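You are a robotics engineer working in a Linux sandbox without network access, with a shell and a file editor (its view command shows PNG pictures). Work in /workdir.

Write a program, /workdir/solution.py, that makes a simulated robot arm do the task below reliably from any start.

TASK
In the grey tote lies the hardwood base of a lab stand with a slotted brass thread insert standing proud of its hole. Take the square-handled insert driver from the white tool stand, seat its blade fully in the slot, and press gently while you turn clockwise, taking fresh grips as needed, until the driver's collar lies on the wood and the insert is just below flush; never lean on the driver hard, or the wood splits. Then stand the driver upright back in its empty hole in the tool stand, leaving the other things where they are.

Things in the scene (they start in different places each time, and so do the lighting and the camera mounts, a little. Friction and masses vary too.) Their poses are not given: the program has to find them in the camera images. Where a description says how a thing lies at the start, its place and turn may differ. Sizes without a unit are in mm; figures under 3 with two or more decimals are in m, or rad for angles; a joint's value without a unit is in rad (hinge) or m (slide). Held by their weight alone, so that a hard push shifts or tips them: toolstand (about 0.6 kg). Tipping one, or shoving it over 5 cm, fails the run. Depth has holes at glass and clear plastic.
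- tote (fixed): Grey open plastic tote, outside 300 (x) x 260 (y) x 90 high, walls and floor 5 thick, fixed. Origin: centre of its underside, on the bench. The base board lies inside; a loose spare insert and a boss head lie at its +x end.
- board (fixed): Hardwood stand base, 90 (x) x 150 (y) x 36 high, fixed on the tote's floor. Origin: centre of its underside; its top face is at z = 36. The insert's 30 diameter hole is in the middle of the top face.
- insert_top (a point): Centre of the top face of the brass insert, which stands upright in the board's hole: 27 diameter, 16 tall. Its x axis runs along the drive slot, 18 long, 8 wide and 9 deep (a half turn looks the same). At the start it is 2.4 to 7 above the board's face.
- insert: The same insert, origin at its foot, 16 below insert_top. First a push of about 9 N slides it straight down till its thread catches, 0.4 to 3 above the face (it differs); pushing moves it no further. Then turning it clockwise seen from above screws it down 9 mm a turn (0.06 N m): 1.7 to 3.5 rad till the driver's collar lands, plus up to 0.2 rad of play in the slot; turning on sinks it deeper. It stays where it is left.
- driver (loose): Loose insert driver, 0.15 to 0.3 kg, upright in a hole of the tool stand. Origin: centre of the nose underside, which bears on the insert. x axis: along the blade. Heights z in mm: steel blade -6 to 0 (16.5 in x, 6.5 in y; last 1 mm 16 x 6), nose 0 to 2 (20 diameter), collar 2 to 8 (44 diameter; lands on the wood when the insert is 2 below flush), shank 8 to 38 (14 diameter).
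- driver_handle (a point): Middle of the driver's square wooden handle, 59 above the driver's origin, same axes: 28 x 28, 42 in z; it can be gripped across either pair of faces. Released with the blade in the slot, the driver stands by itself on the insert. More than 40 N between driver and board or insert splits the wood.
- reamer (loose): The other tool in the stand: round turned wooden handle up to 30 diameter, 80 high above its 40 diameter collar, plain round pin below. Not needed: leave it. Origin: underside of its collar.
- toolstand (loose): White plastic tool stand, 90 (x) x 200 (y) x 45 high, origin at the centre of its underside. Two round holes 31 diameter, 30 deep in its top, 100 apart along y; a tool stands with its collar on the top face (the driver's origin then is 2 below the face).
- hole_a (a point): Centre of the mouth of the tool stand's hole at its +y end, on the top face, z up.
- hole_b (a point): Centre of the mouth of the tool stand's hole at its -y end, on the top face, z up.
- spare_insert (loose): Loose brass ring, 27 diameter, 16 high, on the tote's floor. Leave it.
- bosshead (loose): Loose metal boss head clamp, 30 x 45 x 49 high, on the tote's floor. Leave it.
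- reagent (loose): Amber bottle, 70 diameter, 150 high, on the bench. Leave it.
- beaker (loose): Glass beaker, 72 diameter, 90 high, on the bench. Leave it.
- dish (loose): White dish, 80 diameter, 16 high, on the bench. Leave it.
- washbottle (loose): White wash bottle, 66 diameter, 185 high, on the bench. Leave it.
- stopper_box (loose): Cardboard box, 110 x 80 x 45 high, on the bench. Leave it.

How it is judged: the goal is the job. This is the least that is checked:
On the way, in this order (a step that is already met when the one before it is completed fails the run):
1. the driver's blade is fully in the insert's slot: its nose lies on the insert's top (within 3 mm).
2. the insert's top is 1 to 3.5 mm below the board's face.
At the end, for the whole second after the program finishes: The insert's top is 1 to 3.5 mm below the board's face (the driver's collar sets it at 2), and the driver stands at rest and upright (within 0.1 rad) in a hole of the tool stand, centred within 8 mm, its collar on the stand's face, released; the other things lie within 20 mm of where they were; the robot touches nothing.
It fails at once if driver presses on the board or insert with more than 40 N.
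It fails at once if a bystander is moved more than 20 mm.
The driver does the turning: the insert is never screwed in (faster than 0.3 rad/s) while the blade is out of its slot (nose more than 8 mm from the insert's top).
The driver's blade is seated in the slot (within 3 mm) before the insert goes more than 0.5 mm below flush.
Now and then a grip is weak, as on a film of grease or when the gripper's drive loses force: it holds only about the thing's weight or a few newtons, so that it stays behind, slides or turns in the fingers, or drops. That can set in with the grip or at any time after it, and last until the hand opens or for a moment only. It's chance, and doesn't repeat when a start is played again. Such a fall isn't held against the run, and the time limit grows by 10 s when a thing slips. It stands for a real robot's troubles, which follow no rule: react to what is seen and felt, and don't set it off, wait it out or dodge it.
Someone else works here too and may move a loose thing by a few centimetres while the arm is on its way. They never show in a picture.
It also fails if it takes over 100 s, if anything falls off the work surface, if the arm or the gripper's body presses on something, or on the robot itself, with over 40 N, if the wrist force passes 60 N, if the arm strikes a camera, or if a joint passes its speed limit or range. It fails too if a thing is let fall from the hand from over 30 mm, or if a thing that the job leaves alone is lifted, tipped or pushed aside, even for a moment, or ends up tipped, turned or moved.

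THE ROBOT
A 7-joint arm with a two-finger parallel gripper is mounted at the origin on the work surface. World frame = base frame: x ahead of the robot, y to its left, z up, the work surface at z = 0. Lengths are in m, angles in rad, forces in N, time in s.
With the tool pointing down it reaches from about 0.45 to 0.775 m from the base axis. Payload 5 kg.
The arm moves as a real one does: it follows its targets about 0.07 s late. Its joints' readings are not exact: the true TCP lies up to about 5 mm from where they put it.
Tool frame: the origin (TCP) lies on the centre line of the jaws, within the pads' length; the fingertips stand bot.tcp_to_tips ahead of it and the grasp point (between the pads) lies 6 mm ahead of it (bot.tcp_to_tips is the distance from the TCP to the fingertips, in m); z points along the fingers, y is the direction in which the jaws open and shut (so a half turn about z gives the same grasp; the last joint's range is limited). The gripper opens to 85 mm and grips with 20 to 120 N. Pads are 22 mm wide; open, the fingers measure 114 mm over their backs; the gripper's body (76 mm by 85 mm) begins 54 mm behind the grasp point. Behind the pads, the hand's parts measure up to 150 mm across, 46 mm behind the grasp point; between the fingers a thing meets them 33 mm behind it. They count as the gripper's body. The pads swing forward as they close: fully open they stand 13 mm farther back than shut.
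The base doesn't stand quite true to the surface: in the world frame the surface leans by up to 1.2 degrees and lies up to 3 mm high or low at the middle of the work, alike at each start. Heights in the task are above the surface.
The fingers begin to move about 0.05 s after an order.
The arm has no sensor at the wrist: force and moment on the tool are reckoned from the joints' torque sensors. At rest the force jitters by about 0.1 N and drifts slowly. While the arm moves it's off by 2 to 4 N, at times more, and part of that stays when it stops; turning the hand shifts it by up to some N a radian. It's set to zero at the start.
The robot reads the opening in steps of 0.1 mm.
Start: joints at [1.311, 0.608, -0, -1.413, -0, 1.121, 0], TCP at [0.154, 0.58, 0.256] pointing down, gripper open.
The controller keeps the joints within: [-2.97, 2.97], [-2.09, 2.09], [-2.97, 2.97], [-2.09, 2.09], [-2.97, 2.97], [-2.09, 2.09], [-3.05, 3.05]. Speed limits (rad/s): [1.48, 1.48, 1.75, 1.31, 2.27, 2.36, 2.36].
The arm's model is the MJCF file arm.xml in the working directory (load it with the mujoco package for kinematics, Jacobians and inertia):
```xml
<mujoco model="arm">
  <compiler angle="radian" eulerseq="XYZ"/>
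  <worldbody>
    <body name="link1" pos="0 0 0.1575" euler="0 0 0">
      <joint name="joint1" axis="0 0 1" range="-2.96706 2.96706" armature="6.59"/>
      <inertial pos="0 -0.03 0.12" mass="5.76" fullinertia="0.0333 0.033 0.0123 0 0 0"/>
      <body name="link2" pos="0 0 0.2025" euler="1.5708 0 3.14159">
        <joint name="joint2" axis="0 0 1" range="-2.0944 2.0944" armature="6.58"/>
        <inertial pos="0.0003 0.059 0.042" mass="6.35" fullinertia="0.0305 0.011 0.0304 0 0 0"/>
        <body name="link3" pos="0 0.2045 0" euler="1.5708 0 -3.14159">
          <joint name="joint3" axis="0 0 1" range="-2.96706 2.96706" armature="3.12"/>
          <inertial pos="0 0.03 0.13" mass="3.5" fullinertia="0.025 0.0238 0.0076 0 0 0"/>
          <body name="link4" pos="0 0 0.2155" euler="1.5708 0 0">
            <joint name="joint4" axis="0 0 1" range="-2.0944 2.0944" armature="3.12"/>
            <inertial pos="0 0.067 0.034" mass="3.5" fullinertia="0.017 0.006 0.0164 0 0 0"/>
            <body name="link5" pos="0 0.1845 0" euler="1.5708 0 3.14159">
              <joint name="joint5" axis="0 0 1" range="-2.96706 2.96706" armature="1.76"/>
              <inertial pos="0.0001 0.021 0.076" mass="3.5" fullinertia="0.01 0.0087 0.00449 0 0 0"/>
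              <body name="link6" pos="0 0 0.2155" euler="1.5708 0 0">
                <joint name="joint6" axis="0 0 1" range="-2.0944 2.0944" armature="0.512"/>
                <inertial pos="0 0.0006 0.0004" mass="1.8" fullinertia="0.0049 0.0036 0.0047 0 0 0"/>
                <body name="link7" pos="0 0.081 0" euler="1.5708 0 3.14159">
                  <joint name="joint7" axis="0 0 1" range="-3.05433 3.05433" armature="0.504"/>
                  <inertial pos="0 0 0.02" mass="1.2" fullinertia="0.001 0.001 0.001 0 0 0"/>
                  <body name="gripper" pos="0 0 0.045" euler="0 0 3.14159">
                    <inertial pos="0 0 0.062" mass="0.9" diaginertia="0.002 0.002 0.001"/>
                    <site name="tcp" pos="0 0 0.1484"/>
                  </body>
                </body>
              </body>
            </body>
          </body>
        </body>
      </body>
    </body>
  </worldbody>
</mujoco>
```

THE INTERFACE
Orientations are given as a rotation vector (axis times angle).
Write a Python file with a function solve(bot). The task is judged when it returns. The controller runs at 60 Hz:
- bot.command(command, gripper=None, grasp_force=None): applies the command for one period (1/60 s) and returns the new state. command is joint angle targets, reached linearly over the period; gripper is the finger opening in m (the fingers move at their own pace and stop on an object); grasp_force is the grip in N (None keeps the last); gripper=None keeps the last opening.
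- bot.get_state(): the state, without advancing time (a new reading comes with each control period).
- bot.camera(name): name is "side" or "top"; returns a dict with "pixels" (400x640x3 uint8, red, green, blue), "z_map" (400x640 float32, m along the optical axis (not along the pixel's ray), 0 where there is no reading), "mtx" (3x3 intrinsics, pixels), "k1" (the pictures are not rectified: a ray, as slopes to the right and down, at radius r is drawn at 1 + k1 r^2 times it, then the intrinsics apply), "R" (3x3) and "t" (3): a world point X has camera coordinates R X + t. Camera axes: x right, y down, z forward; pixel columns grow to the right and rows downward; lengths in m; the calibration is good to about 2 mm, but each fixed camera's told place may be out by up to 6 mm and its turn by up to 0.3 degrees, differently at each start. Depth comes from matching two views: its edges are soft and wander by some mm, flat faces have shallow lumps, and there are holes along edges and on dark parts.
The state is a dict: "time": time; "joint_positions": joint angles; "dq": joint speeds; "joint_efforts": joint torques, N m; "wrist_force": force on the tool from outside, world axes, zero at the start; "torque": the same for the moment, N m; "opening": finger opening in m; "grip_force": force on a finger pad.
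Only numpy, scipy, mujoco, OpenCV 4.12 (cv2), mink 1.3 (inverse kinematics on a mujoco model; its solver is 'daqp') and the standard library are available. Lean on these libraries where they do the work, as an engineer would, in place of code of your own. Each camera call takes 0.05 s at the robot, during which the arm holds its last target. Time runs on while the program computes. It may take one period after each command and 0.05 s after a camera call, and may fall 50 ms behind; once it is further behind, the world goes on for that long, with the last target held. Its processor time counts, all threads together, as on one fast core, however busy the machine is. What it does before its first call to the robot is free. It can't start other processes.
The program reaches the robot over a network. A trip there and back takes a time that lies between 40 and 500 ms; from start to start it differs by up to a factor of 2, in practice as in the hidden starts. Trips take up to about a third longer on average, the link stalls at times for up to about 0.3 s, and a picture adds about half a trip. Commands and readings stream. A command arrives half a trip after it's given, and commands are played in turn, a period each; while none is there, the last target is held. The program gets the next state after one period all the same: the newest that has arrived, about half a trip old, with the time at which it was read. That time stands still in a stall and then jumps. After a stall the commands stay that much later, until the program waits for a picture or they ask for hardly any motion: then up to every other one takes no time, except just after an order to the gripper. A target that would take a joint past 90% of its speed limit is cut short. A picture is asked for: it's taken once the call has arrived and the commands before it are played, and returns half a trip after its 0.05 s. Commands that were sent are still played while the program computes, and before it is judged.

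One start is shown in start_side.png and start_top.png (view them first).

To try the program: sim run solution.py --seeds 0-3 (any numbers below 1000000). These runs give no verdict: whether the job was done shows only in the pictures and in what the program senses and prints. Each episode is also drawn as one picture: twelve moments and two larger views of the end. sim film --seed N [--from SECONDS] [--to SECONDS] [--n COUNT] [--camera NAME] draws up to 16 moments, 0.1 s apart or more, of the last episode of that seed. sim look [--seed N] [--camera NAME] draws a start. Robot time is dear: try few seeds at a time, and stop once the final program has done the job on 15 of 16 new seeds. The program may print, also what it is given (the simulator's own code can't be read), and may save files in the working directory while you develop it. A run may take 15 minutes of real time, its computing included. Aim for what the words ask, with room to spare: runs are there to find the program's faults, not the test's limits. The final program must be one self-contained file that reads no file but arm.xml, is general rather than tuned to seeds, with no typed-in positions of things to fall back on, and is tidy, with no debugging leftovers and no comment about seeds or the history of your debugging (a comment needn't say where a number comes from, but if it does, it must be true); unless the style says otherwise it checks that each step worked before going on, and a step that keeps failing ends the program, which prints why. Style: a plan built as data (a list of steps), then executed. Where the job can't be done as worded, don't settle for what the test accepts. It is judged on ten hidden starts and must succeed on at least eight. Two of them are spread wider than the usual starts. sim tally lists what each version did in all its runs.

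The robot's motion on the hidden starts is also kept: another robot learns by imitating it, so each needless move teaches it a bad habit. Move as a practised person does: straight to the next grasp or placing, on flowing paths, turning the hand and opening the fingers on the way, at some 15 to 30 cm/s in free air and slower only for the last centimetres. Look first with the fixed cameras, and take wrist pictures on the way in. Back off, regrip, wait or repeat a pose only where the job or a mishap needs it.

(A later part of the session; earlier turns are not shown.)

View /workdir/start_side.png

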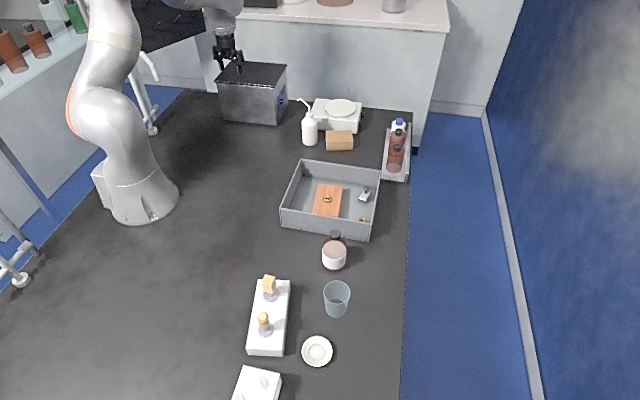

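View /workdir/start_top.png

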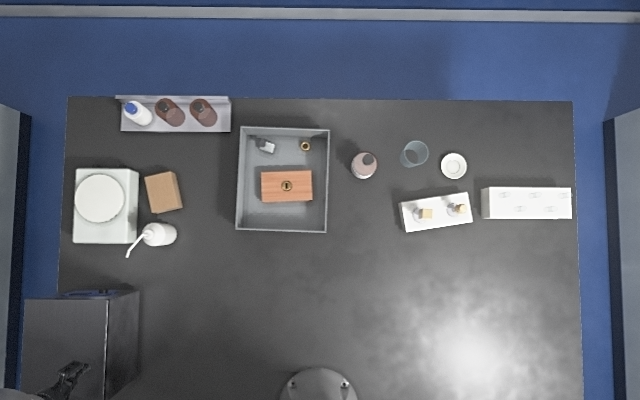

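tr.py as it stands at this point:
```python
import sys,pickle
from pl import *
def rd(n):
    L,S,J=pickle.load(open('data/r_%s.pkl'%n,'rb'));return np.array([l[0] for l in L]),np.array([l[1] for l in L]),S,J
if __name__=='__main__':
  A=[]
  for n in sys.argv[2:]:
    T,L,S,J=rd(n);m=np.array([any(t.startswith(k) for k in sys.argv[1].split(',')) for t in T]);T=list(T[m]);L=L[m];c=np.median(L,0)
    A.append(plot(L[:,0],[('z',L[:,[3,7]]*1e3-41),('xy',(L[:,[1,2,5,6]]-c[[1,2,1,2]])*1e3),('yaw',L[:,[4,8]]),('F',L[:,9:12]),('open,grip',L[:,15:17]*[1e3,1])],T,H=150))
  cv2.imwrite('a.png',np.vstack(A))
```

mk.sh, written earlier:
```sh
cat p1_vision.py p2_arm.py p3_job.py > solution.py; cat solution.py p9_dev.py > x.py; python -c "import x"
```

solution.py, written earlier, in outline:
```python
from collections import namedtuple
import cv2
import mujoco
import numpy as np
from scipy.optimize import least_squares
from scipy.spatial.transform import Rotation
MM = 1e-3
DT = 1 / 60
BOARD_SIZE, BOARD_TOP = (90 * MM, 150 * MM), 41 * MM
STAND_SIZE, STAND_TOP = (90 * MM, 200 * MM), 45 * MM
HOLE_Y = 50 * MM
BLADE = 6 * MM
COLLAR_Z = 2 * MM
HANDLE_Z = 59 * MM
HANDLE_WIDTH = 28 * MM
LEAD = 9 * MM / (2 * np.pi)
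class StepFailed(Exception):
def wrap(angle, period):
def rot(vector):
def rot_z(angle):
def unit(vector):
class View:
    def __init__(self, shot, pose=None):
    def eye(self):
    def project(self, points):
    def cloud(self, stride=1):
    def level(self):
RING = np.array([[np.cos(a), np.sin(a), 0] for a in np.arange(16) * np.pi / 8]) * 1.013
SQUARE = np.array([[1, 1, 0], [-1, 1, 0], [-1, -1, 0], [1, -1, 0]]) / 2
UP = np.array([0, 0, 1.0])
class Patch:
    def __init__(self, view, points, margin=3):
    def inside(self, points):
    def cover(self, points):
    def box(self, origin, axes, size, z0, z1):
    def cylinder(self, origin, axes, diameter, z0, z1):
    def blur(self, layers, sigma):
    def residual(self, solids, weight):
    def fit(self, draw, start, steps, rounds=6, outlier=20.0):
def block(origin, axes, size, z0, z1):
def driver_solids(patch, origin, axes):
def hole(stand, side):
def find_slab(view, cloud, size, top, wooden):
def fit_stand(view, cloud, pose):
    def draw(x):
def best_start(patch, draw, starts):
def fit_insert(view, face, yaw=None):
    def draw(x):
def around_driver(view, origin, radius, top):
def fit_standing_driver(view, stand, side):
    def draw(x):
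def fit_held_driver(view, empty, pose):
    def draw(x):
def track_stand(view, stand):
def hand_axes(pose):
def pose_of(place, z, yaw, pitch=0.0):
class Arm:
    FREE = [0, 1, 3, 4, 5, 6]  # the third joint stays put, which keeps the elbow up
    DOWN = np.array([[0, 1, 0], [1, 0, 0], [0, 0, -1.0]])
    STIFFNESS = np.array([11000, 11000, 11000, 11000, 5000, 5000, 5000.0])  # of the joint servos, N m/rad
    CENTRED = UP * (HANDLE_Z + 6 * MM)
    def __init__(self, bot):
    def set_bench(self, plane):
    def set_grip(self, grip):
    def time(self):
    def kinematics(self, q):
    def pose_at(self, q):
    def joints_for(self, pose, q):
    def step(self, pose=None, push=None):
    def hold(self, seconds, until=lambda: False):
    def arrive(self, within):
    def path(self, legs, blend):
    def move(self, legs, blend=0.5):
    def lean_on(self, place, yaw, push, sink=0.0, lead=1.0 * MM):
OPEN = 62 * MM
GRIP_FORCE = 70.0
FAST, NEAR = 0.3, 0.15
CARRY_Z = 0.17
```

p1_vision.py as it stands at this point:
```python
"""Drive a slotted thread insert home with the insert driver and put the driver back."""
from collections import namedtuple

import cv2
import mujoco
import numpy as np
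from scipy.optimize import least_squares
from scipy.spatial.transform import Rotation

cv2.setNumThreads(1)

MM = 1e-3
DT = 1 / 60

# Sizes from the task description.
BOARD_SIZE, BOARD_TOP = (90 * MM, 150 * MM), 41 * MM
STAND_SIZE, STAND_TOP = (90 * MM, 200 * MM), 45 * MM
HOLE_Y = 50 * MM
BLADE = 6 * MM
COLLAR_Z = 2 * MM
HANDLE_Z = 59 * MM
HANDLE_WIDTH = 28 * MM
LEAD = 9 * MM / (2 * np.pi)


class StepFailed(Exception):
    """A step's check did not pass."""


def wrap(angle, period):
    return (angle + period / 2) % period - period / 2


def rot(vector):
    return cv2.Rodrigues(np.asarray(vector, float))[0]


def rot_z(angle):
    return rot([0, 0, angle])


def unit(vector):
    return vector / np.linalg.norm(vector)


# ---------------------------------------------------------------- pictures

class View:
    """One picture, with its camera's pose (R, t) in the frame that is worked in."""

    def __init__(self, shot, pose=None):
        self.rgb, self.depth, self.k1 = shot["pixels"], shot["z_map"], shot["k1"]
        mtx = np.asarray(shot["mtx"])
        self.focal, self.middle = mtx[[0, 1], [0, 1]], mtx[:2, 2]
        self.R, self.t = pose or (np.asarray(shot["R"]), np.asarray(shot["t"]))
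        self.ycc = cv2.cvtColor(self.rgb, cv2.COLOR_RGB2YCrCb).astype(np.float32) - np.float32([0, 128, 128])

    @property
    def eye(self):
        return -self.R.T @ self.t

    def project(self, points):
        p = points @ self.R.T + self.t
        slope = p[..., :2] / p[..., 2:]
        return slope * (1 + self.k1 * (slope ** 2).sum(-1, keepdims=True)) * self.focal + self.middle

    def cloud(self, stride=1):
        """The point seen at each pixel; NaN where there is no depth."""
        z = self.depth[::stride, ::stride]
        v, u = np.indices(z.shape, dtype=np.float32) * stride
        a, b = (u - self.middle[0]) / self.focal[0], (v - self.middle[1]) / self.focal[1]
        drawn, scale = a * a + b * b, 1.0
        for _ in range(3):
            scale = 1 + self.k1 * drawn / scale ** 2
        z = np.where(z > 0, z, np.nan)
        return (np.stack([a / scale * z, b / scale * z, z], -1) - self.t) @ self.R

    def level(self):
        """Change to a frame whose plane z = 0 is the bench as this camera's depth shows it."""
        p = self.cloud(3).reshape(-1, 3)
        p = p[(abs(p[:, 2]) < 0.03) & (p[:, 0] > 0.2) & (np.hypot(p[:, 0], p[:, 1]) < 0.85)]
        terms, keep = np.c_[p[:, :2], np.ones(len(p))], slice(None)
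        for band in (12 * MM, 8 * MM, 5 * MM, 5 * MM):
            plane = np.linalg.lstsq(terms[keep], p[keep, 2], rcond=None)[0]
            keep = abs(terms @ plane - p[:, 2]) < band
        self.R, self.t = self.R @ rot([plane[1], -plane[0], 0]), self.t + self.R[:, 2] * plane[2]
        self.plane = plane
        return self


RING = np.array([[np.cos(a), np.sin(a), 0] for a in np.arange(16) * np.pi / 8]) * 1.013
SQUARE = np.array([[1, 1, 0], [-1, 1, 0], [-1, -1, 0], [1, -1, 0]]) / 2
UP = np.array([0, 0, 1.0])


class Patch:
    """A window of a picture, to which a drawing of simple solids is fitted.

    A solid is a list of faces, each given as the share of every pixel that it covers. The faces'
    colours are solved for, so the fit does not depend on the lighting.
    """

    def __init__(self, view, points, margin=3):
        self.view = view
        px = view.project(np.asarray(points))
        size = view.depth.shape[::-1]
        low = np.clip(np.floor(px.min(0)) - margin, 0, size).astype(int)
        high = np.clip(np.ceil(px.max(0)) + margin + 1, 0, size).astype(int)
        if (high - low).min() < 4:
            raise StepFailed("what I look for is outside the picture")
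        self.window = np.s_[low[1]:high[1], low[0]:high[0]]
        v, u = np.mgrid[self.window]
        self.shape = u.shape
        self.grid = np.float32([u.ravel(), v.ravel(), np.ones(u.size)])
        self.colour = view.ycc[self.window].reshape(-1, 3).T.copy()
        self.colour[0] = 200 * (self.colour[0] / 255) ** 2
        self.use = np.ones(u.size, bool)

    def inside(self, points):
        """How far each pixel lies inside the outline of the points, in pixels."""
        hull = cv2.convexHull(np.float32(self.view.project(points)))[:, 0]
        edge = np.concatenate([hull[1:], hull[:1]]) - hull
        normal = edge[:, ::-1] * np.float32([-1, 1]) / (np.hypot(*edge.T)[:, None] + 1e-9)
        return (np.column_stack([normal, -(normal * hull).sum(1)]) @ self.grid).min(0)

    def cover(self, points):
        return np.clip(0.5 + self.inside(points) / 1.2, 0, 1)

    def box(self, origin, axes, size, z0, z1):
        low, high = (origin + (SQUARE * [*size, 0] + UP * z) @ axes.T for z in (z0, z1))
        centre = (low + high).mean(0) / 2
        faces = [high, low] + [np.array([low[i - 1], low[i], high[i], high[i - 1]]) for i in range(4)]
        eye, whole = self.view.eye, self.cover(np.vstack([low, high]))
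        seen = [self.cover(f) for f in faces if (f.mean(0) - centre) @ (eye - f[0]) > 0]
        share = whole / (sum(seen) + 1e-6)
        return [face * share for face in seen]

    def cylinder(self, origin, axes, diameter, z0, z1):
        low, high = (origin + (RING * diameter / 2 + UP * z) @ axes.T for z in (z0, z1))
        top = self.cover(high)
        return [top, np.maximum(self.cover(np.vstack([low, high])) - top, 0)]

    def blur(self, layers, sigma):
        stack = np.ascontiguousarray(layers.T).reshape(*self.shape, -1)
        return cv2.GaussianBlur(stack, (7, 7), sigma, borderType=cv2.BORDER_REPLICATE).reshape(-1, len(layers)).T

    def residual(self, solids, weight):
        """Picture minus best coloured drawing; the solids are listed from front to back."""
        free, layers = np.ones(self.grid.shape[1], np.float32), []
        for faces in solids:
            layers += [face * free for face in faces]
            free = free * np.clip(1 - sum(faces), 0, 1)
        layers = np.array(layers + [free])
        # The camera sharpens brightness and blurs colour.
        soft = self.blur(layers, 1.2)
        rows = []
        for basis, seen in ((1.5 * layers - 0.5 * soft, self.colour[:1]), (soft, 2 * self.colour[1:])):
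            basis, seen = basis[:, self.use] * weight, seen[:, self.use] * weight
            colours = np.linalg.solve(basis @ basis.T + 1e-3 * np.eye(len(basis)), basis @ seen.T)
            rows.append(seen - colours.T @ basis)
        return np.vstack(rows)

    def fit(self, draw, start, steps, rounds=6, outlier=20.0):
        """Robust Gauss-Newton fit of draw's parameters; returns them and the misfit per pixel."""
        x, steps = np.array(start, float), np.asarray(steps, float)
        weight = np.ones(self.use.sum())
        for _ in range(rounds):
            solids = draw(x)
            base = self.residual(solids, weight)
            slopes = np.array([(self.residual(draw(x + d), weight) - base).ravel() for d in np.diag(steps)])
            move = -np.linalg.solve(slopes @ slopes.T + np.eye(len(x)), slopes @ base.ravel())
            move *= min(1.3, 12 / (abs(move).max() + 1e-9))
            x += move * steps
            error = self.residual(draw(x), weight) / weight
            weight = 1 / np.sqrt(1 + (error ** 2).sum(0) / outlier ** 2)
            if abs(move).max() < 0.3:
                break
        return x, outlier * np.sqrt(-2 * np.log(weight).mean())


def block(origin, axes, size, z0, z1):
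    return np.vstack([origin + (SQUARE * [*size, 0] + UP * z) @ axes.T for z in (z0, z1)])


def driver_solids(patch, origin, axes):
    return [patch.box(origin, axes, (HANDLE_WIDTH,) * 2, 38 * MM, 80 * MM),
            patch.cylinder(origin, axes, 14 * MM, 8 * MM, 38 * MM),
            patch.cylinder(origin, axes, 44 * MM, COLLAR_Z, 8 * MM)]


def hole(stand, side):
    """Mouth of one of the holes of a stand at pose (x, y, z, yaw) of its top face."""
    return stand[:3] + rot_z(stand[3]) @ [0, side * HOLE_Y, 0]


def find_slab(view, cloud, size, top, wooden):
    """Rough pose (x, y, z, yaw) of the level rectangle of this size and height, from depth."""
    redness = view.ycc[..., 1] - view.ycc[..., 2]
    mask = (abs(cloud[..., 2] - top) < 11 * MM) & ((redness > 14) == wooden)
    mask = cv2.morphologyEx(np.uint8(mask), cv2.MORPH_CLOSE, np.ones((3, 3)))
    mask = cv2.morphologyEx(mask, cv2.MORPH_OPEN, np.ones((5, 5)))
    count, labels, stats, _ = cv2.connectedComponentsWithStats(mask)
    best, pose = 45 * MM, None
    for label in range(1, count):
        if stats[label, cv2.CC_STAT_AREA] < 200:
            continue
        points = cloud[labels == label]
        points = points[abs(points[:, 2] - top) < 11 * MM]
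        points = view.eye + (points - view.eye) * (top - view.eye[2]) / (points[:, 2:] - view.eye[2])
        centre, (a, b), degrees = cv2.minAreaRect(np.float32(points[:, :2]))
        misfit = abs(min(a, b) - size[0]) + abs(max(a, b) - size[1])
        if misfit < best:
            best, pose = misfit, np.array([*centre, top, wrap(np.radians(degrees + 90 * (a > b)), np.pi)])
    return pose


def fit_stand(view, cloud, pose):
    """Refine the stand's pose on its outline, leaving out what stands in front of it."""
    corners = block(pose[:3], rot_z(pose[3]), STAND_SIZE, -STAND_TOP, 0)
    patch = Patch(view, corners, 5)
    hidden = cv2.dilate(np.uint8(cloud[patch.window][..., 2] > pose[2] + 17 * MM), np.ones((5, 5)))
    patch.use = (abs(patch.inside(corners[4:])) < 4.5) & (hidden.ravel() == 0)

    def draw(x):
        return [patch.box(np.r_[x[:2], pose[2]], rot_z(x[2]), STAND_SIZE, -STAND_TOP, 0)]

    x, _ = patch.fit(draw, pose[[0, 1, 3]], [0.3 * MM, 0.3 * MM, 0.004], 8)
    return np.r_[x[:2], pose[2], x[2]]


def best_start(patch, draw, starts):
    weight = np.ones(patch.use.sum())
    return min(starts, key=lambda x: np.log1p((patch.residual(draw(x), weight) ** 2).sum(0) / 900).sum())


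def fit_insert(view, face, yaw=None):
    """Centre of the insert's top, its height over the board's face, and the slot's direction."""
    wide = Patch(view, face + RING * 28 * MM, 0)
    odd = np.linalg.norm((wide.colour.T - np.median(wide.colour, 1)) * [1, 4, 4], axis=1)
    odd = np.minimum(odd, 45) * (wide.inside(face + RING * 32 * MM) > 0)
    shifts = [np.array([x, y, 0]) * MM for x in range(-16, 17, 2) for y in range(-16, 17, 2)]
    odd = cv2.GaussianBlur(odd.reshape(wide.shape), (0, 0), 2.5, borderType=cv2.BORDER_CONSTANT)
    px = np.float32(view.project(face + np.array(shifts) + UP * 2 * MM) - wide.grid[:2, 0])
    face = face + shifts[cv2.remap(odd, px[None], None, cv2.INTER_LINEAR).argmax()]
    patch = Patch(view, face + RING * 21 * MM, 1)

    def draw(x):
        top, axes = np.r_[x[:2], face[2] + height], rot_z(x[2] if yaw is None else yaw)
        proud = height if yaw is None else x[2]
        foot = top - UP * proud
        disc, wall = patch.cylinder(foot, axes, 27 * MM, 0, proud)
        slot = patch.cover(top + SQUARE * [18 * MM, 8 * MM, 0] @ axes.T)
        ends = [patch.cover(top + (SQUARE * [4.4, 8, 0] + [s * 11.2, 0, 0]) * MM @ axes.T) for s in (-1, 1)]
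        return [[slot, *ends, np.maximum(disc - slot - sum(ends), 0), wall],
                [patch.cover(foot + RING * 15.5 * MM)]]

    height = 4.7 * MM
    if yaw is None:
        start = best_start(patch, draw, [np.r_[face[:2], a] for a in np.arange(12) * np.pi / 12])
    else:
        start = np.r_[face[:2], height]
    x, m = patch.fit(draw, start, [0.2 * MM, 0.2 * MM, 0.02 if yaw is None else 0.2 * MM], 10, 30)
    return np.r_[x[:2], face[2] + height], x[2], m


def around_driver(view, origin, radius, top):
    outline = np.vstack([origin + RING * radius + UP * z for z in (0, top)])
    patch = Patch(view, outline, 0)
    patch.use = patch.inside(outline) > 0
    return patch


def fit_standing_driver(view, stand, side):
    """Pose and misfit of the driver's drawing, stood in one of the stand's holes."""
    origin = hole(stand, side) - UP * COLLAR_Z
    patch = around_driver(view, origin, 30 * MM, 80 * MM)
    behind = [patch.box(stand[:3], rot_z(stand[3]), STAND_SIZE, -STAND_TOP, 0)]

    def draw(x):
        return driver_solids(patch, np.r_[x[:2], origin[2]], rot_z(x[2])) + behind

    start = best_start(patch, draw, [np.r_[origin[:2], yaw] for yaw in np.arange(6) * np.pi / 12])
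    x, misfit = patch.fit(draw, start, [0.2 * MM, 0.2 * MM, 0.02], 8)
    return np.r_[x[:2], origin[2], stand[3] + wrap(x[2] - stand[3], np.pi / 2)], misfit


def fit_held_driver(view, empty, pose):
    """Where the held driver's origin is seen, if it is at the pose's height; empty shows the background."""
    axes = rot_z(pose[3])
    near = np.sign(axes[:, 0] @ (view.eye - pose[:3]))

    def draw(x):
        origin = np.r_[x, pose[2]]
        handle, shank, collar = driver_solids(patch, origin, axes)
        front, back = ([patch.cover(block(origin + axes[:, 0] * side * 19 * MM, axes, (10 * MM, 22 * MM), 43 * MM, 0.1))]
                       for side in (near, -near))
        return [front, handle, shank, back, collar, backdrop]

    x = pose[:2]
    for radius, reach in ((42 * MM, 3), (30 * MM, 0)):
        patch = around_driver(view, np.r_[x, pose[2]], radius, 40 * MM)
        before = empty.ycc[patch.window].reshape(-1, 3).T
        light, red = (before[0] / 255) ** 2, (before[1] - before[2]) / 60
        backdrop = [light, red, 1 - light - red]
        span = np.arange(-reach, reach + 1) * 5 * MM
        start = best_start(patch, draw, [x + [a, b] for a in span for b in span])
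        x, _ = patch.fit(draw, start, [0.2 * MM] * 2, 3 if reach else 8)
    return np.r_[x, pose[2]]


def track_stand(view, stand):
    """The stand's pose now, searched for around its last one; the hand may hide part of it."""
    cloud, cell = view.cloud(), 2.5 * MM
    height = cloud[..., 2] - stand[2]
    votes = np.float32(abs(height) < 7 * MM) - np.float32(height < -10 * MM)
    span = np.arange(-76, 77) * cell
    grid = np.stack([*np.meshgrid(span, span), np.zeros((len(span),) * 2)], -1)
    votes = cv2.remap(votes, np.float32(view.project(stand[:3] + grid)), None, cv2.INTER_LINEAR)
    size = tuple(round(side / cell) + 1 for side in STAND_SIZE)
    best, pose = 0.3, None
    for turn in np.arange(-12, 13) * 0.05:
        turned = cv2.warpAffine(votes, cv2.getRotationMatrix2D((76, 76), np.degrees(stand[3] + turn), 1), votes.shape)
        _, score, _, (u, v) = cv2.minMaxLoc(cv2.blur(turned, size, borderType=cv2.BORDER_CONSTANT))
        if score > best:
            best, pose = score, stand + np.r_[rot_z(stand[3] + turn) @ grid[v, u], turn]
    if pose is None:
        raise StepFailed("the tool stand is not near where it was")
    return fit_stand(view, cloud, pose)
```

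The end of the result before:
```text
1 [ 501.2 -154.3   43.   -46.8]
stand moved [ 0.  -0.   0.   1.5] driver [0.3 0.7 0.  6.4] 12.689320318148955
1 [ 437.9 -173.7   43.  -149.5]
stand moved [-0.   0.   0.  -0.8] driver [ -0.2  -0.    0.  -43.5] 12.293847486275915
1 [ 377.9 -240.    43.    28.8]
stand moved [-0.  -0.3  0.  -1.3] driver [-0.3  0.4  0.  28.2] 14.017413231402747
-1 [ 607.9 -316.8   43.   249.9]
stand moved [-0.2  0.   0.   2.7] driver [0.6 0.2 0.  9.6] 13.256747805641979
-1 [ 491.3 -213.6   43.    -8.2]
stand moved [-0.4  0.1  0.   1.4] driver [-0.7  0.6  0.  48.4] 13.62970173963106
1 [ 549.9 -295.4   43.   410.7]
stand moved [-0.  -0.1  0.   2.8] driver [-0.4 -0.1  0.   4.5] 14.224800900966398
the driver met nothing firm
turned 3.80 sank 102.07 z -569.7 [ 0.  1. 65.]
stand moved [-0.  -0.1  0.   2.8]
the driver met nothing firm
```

```bash
cd /workdir; export OMP_NUM_THREADS=1 OPENBLAS_NUM_THREADS=1; sim run x.py --seeds 0-1 | tee out.txt; python tr.py seat,screw $(grep -oP 'r_\K\d+' out.txt)
```

View /workdir/a.png

```text
seed 0: ran (27.12 s, 0.17 s of it while the program computed)
  peaks (forces smoothed over 0.04 s; joint_speed as a share of its limit): {'wrist_N': 29.72, 'joint_speed': 0.61}
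  printed:
    stand moved [-0.2 -0.3  0.  -0.6] driver [-0.4  0.4  0.  40.1] 13.888152801161338
    touch 10.0 rest 5.5 proud 5.1 sight [-5.8 -3.4  0. ] slot -0.7415457756375795
    seated 0.4 along/across [0.6 0.1]
    turned 2.19 sank 2.31 z -1.9 [ 0.   3.2 65. ]
    stand moved [-0.4  0.2  0.  -1.1]
    down at 43.384052704924024
    final [-3.1  1.3 -2. ] 15.5849073397781
    data/r_16635619.pkl
seed 1: ran (26.87 s, 0.17 s of it while the program computed)
  peaks (forces smoothed over 0.04 s; joint_speed as a share of its limit): {'wrist_N': 25.21, 'joint_speed': 0.56}
  printed:
    stand moved [ 0.2  0.   0.  -2.7] driver [-0.2  0.5  0.  20.3] 14.513887085293662
    touch 3.8 rest 0.6 proud 5.2 sight [-4.  -3.1  0. ] slot 0.11743760267257128
    seated 0.6 along/across [ 0.1 -0.1]
    turned 2.88 sank 3.34 z -2.8 [ 0.   4.7 65. ]
    stand moved [-0.2  0.4  0.  16.2]
    down at 44.79545333668056
    final [-5.3  1.3 -2. ] 16.155119775822634
    data/r_16635656.pkl
seed 0 drawn, picture: /workdir/pics/film_14_0.png
seed 1 drawn, picture: /workdir/pics/film_14_1.png
2 run
```

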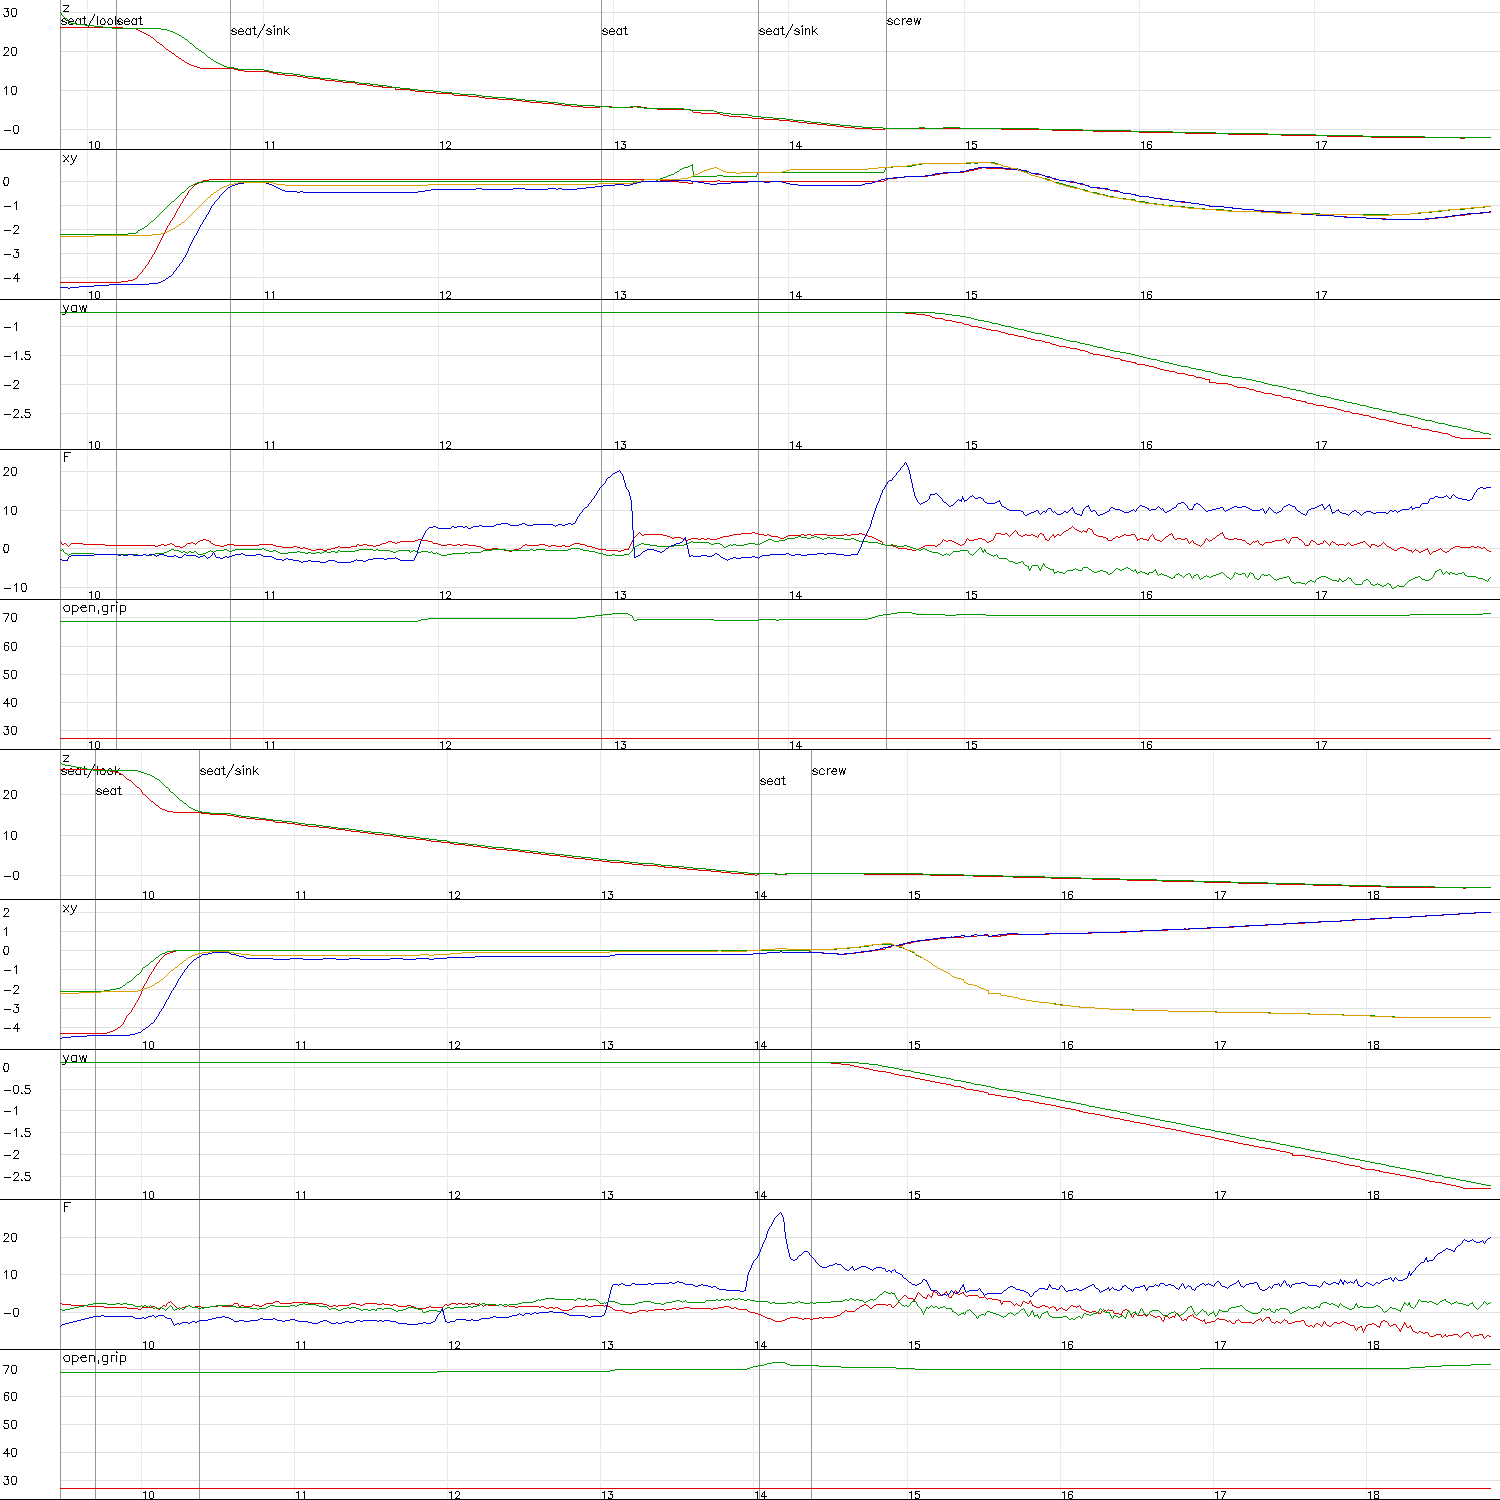

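```bash
cd /workdir; export OMP_NUM_THREADS=1 OPENBLAS_NUM_THREADS=1; cat > v5.py <<'E'
from tr import *
from solution import *
np.set_printoptions(precision=3,suppress=True,linewidth=200)
A=[]
for n in sys.argv[1:]:
    T,L,S,J=rd(n);m=T=='screw';l=L[m]
    A.append(plot(l[:,0],[('helix res',np.array([(l[:,7]-l[0,7]-LEAD*(l[:,8]-l[0,8]))*1e3+l[:,11]/k for k in(1e9,60,40,30)]).T),('Fz',l[:,11]),('M',l[:,12:15])]))
    m=(T=='take/close');m[np.where(m)[0][-1]:][:40]=1;l=L[m]
    A.append(plot(l[:,0],[('F',l[:,9:12]),('g',l[:,15:17]*[1e3,1])]))
cv2.imwrite('a.png',np.vstack(A))
class B:
    def get_state(s): return {'joint_positions':[ 0.32,0.8,0.,-1.49,-0.,0.85,-0.51]}
a=Arm(B());Jc=a.kinematics(a.q)[2];print(Jc[:3]);print(Jc[:3]@np.diag(1/a.STIFFNESS)@Jc[:3].T*1e3)
M=np.zeros((7,7));a.data.qpos[:]=[1.311,.608,0,-1.413,0,1.121,0];mujoco.mj_forward(a.model,a.data);print(a.data.qM[a.model.dof_Madr] if hasattr(a.data,'qM') else '')
E
python v5.py $(grep -oP 'r_\K\d+' out.txt)
```

View /workdir/a.png

View /workdir/pics/film_14_1.png

```text
[[-0.19  -0.295 -0.202  0.572 -0.08  -0.322  0.   ]
 [ 0.572 -0.098  0.61   0.19   0.242 -0.107  0.   ]
 [ 0.    -0.603  0.     0.301  0.    -0.001  0.   ]]
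[[ 0.067 -0.006  0.032]
 [-0.006  0.082  0.011]
 [ 0.032  0.011  0.041]]
[ 9.33  10.183  4.171  4.175  1.809  0.564  0.506]
```

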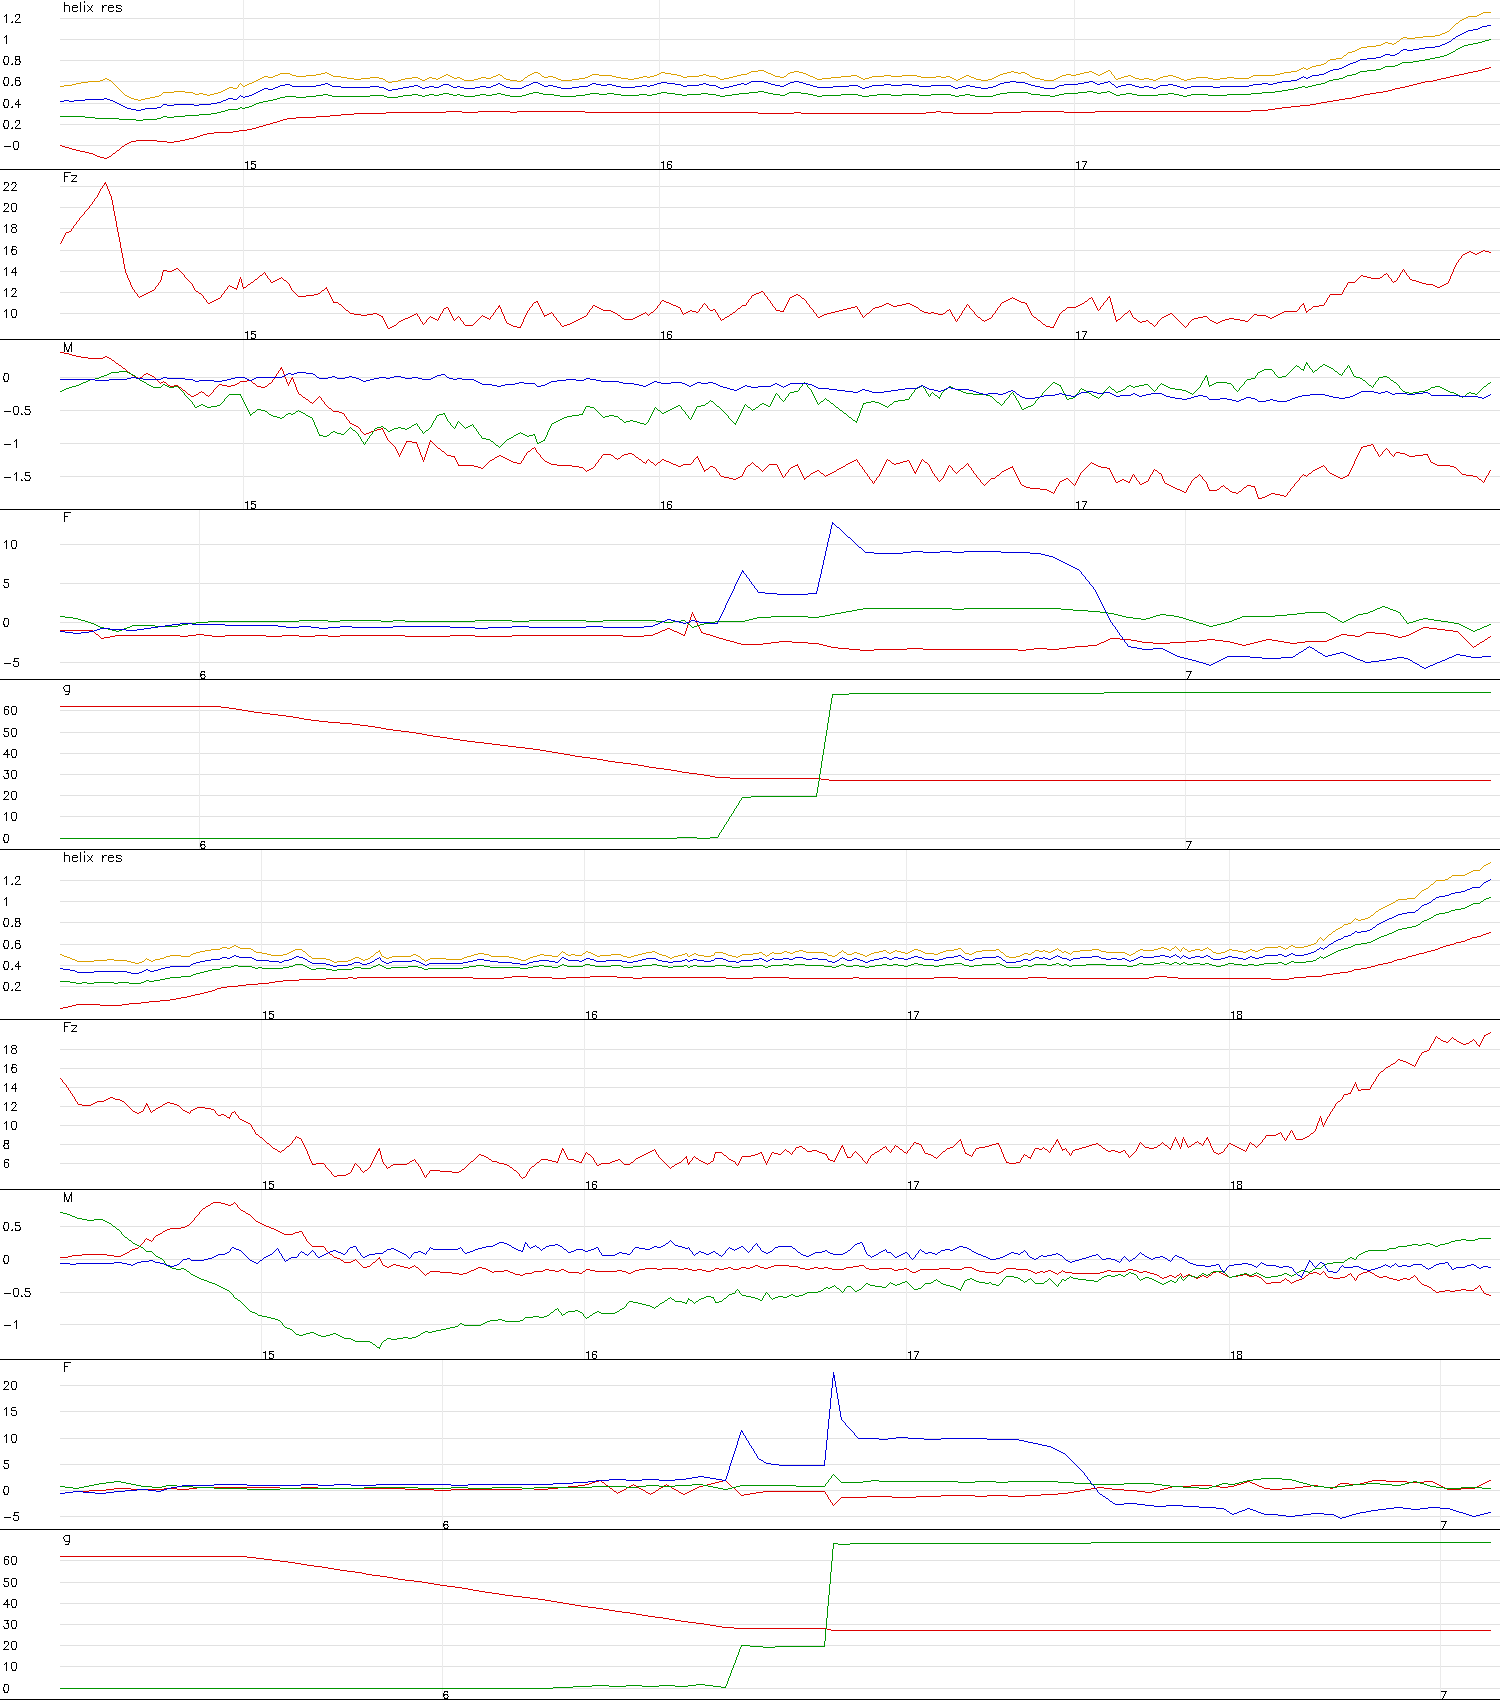

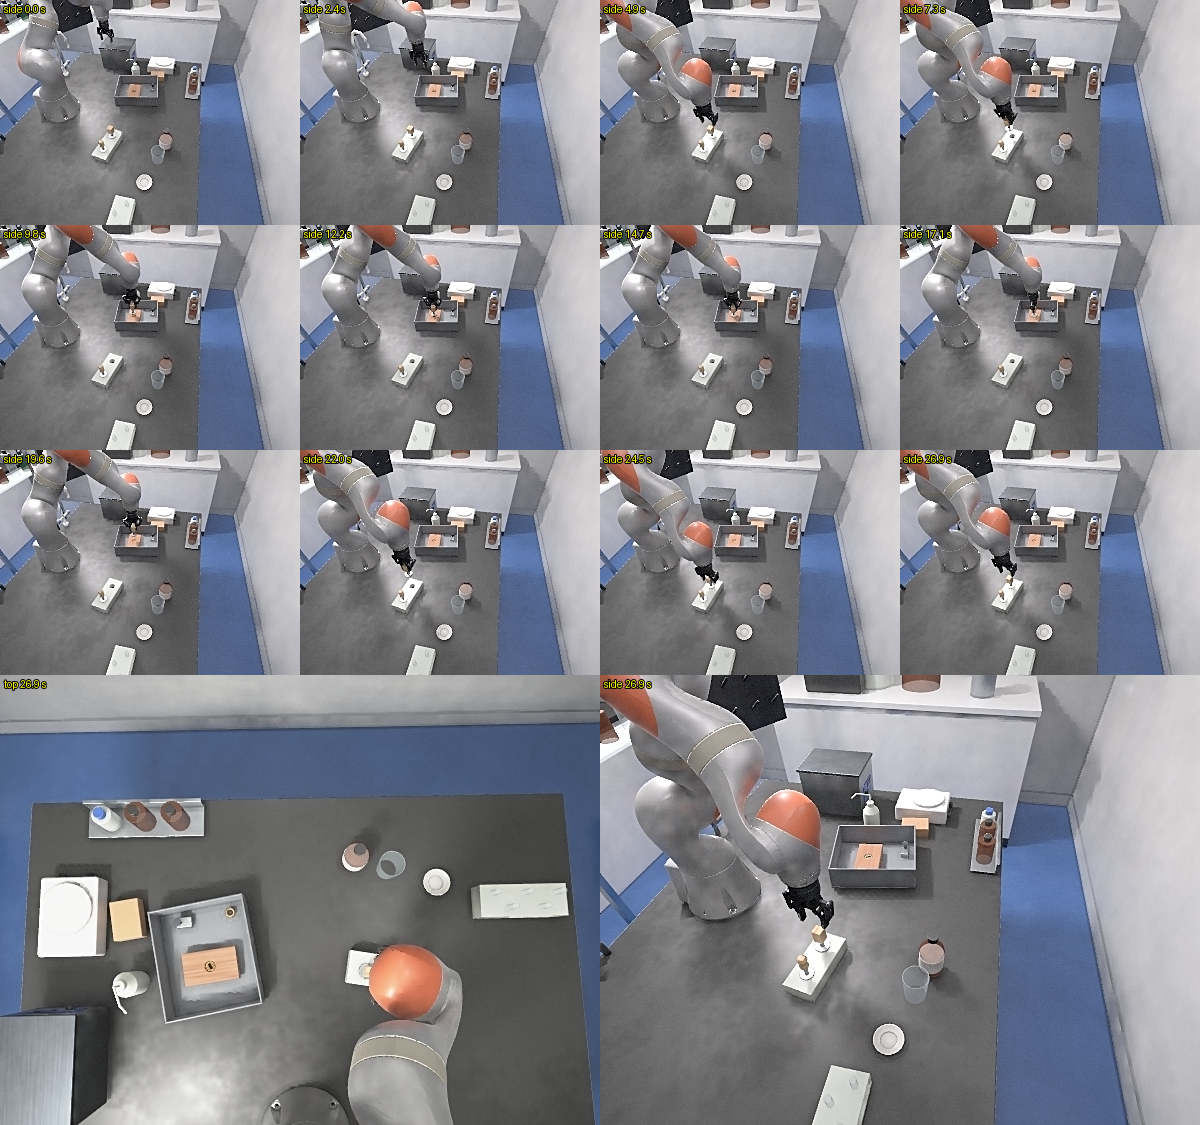

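```bash
cd /workdir; export OMP_NUM_THREADS=1 OPENBLAS_NUM_THREADS=1
python - <<'E'
s=open('p1_vision.py').read()
a=s.index('def fit_held_driver');b=s.index('def track_stand')
s=s[:a]+'''def fit_fingers(view, empty, tcp, yaw, opening, tips):
    """How far from their told place the open fingers are seen, across the line of sight."""
    axes, ray = rot_z(yaw), unit(tcp - view.eye)
    right = unit(np.cross(ray, UP))
    across = np.array([right, np.cross(right, ray)])
    fingers = [[block(tcp + axes[:, 0] * side * (opening + thick) / 2, axes, (thick, 22 * MM), low - tips, 60 * MM)
                for thick, low in ((7.5 * MM, 0), (14.5 * MM, 22 * MM))] for side in (1, -1)]
    ends = np.array([tip[:4].mean(0) + UP * 6 * MM for tip, _ in fingers])
    patch = Patch(view, ends, 10)
    patch.use = np.linalg.norm(patch.grid[:2].T - view.project(ends)[:, None], axis=2).min(0) < 10
    behind = patch.backdrop(empty)

    def draw(x):
        return [[np.max([patch.cover(part + x @ across) for parts in fingers for part in parts], 0)], behind]

    span = np.arange(-4, 5) * 3.5 * MM
    x, _ = patch.fit(draw, best_start(patch, draw, [np.array([a, b]) for a in span for b in span[::2]]), [0.3 * MM] * 2)
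    return x @ across


def fit_held_driver(view, origin, yaw, scenery, moves, reach):
    """Where the held driver's origin is seen, searched for within reach along two directions."""
    axes = rot_z(yaw)
    near = np.sign(axes[:, 0] @ (view.eye - origin))

    def draw(x):
        place = origin + x @ moves
        handle, shank, collar = driver_solids(patch, place, axes)
        front, back = ([patch.cover(block(place + axes[:, 0] * side * 18 * MM, axes, (8 * MM, 22 * MM), 42 * MM, 0.1))]
                       for side in (near, -near))
        return [front, handle, shank, back, collar] + behind

    for span, rounds in ((np.arange(-reach, reach + MM, 5 * MM), 3), ([0], 8)):
        patch = around_driver(view, origin, 30 * MM + 0.8 * max(span), 50 * MM)
        behind = scenery(patch)
        start = best_start(patch, draw, [np.array([a, b]) for a in span if abs(a) < 11 * MM for b in span])
        origin = origin + patch.fit(draw, start, [0.2 * MM] * 2, rounds)[0] @ moves
    return origin


'''+s[b:]
s=s.replace('''    def blur(self''','''    def backdrop(self, earlier):
        """An earlier picture from the same camera, as a solid to draw in front of."""
        light, red, blue = earlier.ycc[self.window].reshape(-1, 3).T
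        light, red = (light / 255) ** 2, (red - blue) / 60
        return [light, red, 1 - light - red]

    def blur(self''')
open('p1_vision.py','w').write(s)
E
sh mk.sh; cat > v6.py <<'E'
from tr import *
from solution import *
import glob
np.set_printoptions(precision=1,suppress=True,linewidth=200)
A=[]
def vis(v,tcp,yaw,op,tips,d):
    c=v.project(tcp-UP*.01).round();im=cv2.resize(cv2.getRectSubPix(v.rgb,(71,51),tuple(c)),None,fx=7,fy=7,interpolation=0)[...,::-1].copy()
    for s in(1,-1):
        h=cv2.convexHull(np.int32((v.project(block(tcp+d+rot_z(yaw)[:,0]*s*(op+.0075)/2,rot_z(yaw),(.0075,.022),-tips,.02))-c+[35.5,25.5])*7));cv2.polylines(im,[h],True,(0,255,0))
    A.append(im)
for f in sorted(glob.glob('data/e1_*')):
    L,S,R,k=pickle.load(open(f,'rb'));v0=View(S[0][2],R[1][:2])
    for n,p,s,t in S[1:3]:
        v=View(s,R[1][:2]);d=fit_fingers(v,v0,p[:3],p[3],.085,.012);print(n,d*1e3)
        if n=='hover':vis(v,p[:3],p[3],.085,.012,d)
    n,p,s,t=S[3];v=View(s,R[1][:2]);st=R[1][2];o=p[:3]-UP*.065
    d=fit_held_driver(v,o,p[3],lambda pa:[pa.box(st[:3],rot_z(st[3]),STAND_SIZE,-.045,0)],np.eye(3)[:2],.01)-o
    r=unit(o-v.eye);print(' held',d*1e3,(d-r*(d@r))*1e3)
for n in sys.argv[1:]:
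    T,L,S,J=rd(n);v0=View(S[1][3],J['cams']['side']);p=S[2][2];v=View(S[2][3],J['cams']['side'])
    d=fit_fingers(v,v0,p[:3]+UP*.065,p[3],.062,.019);print(d*1e3);vis(v,p[:3]+UP*.065,p[3],.062,.019,d)
    i=np.where(T=='take/close')[0];a=L[i[18:24]].mean(0);b=L[i[-1]+4:i[-1]+9].mean(0);d=b-a
    print(d[17:24].round(2).tolist(),d[17:24]/(d[24:31]-d[31:38]))
A.append(A[0]*0);cv2.imwrite('a.png',np.vstack([np.hstack(A[:3]),np.hstack(A[3:6])]))
E
python v6.py $(grep -oP 'r_\K\d+' out.txt)
```

View /workdir/a.png

```text
hover [-0.8  1.4  1.5]
down [-1.6  1.2  1.6]
 held [-2.8 -3.2  0. ] [-3.  -2.8 -0.6]
hover [-2.4  0.5  1.8]
down [-2.8  3.4  3.8]
 held [-4.2 -0.8  0. ] [-3.7 -1.4  1. ]
hover [2.5 3.9 1.6]
down [3.4 3.1 0.9]
 held [2.7 3.1 0. ] [2.9 2.8 0.7]
[-0.4  2.2  1.8]
[-0.16, 3.64, -0.22, -0.68, -0.07, -0.54, -0.0] [ 28086.4 -18269.   18396.9   5269.6   5259.9  -1875.9   -841.8]
[-2.6  4.   4.4]
[-0.46, 3.91, -0.36, -1.28, 0.06, -0.13, 0.13] [ 39285.7 -31277.9  13418.7   4599.3  -3717.6   -236.  140524.4]
```

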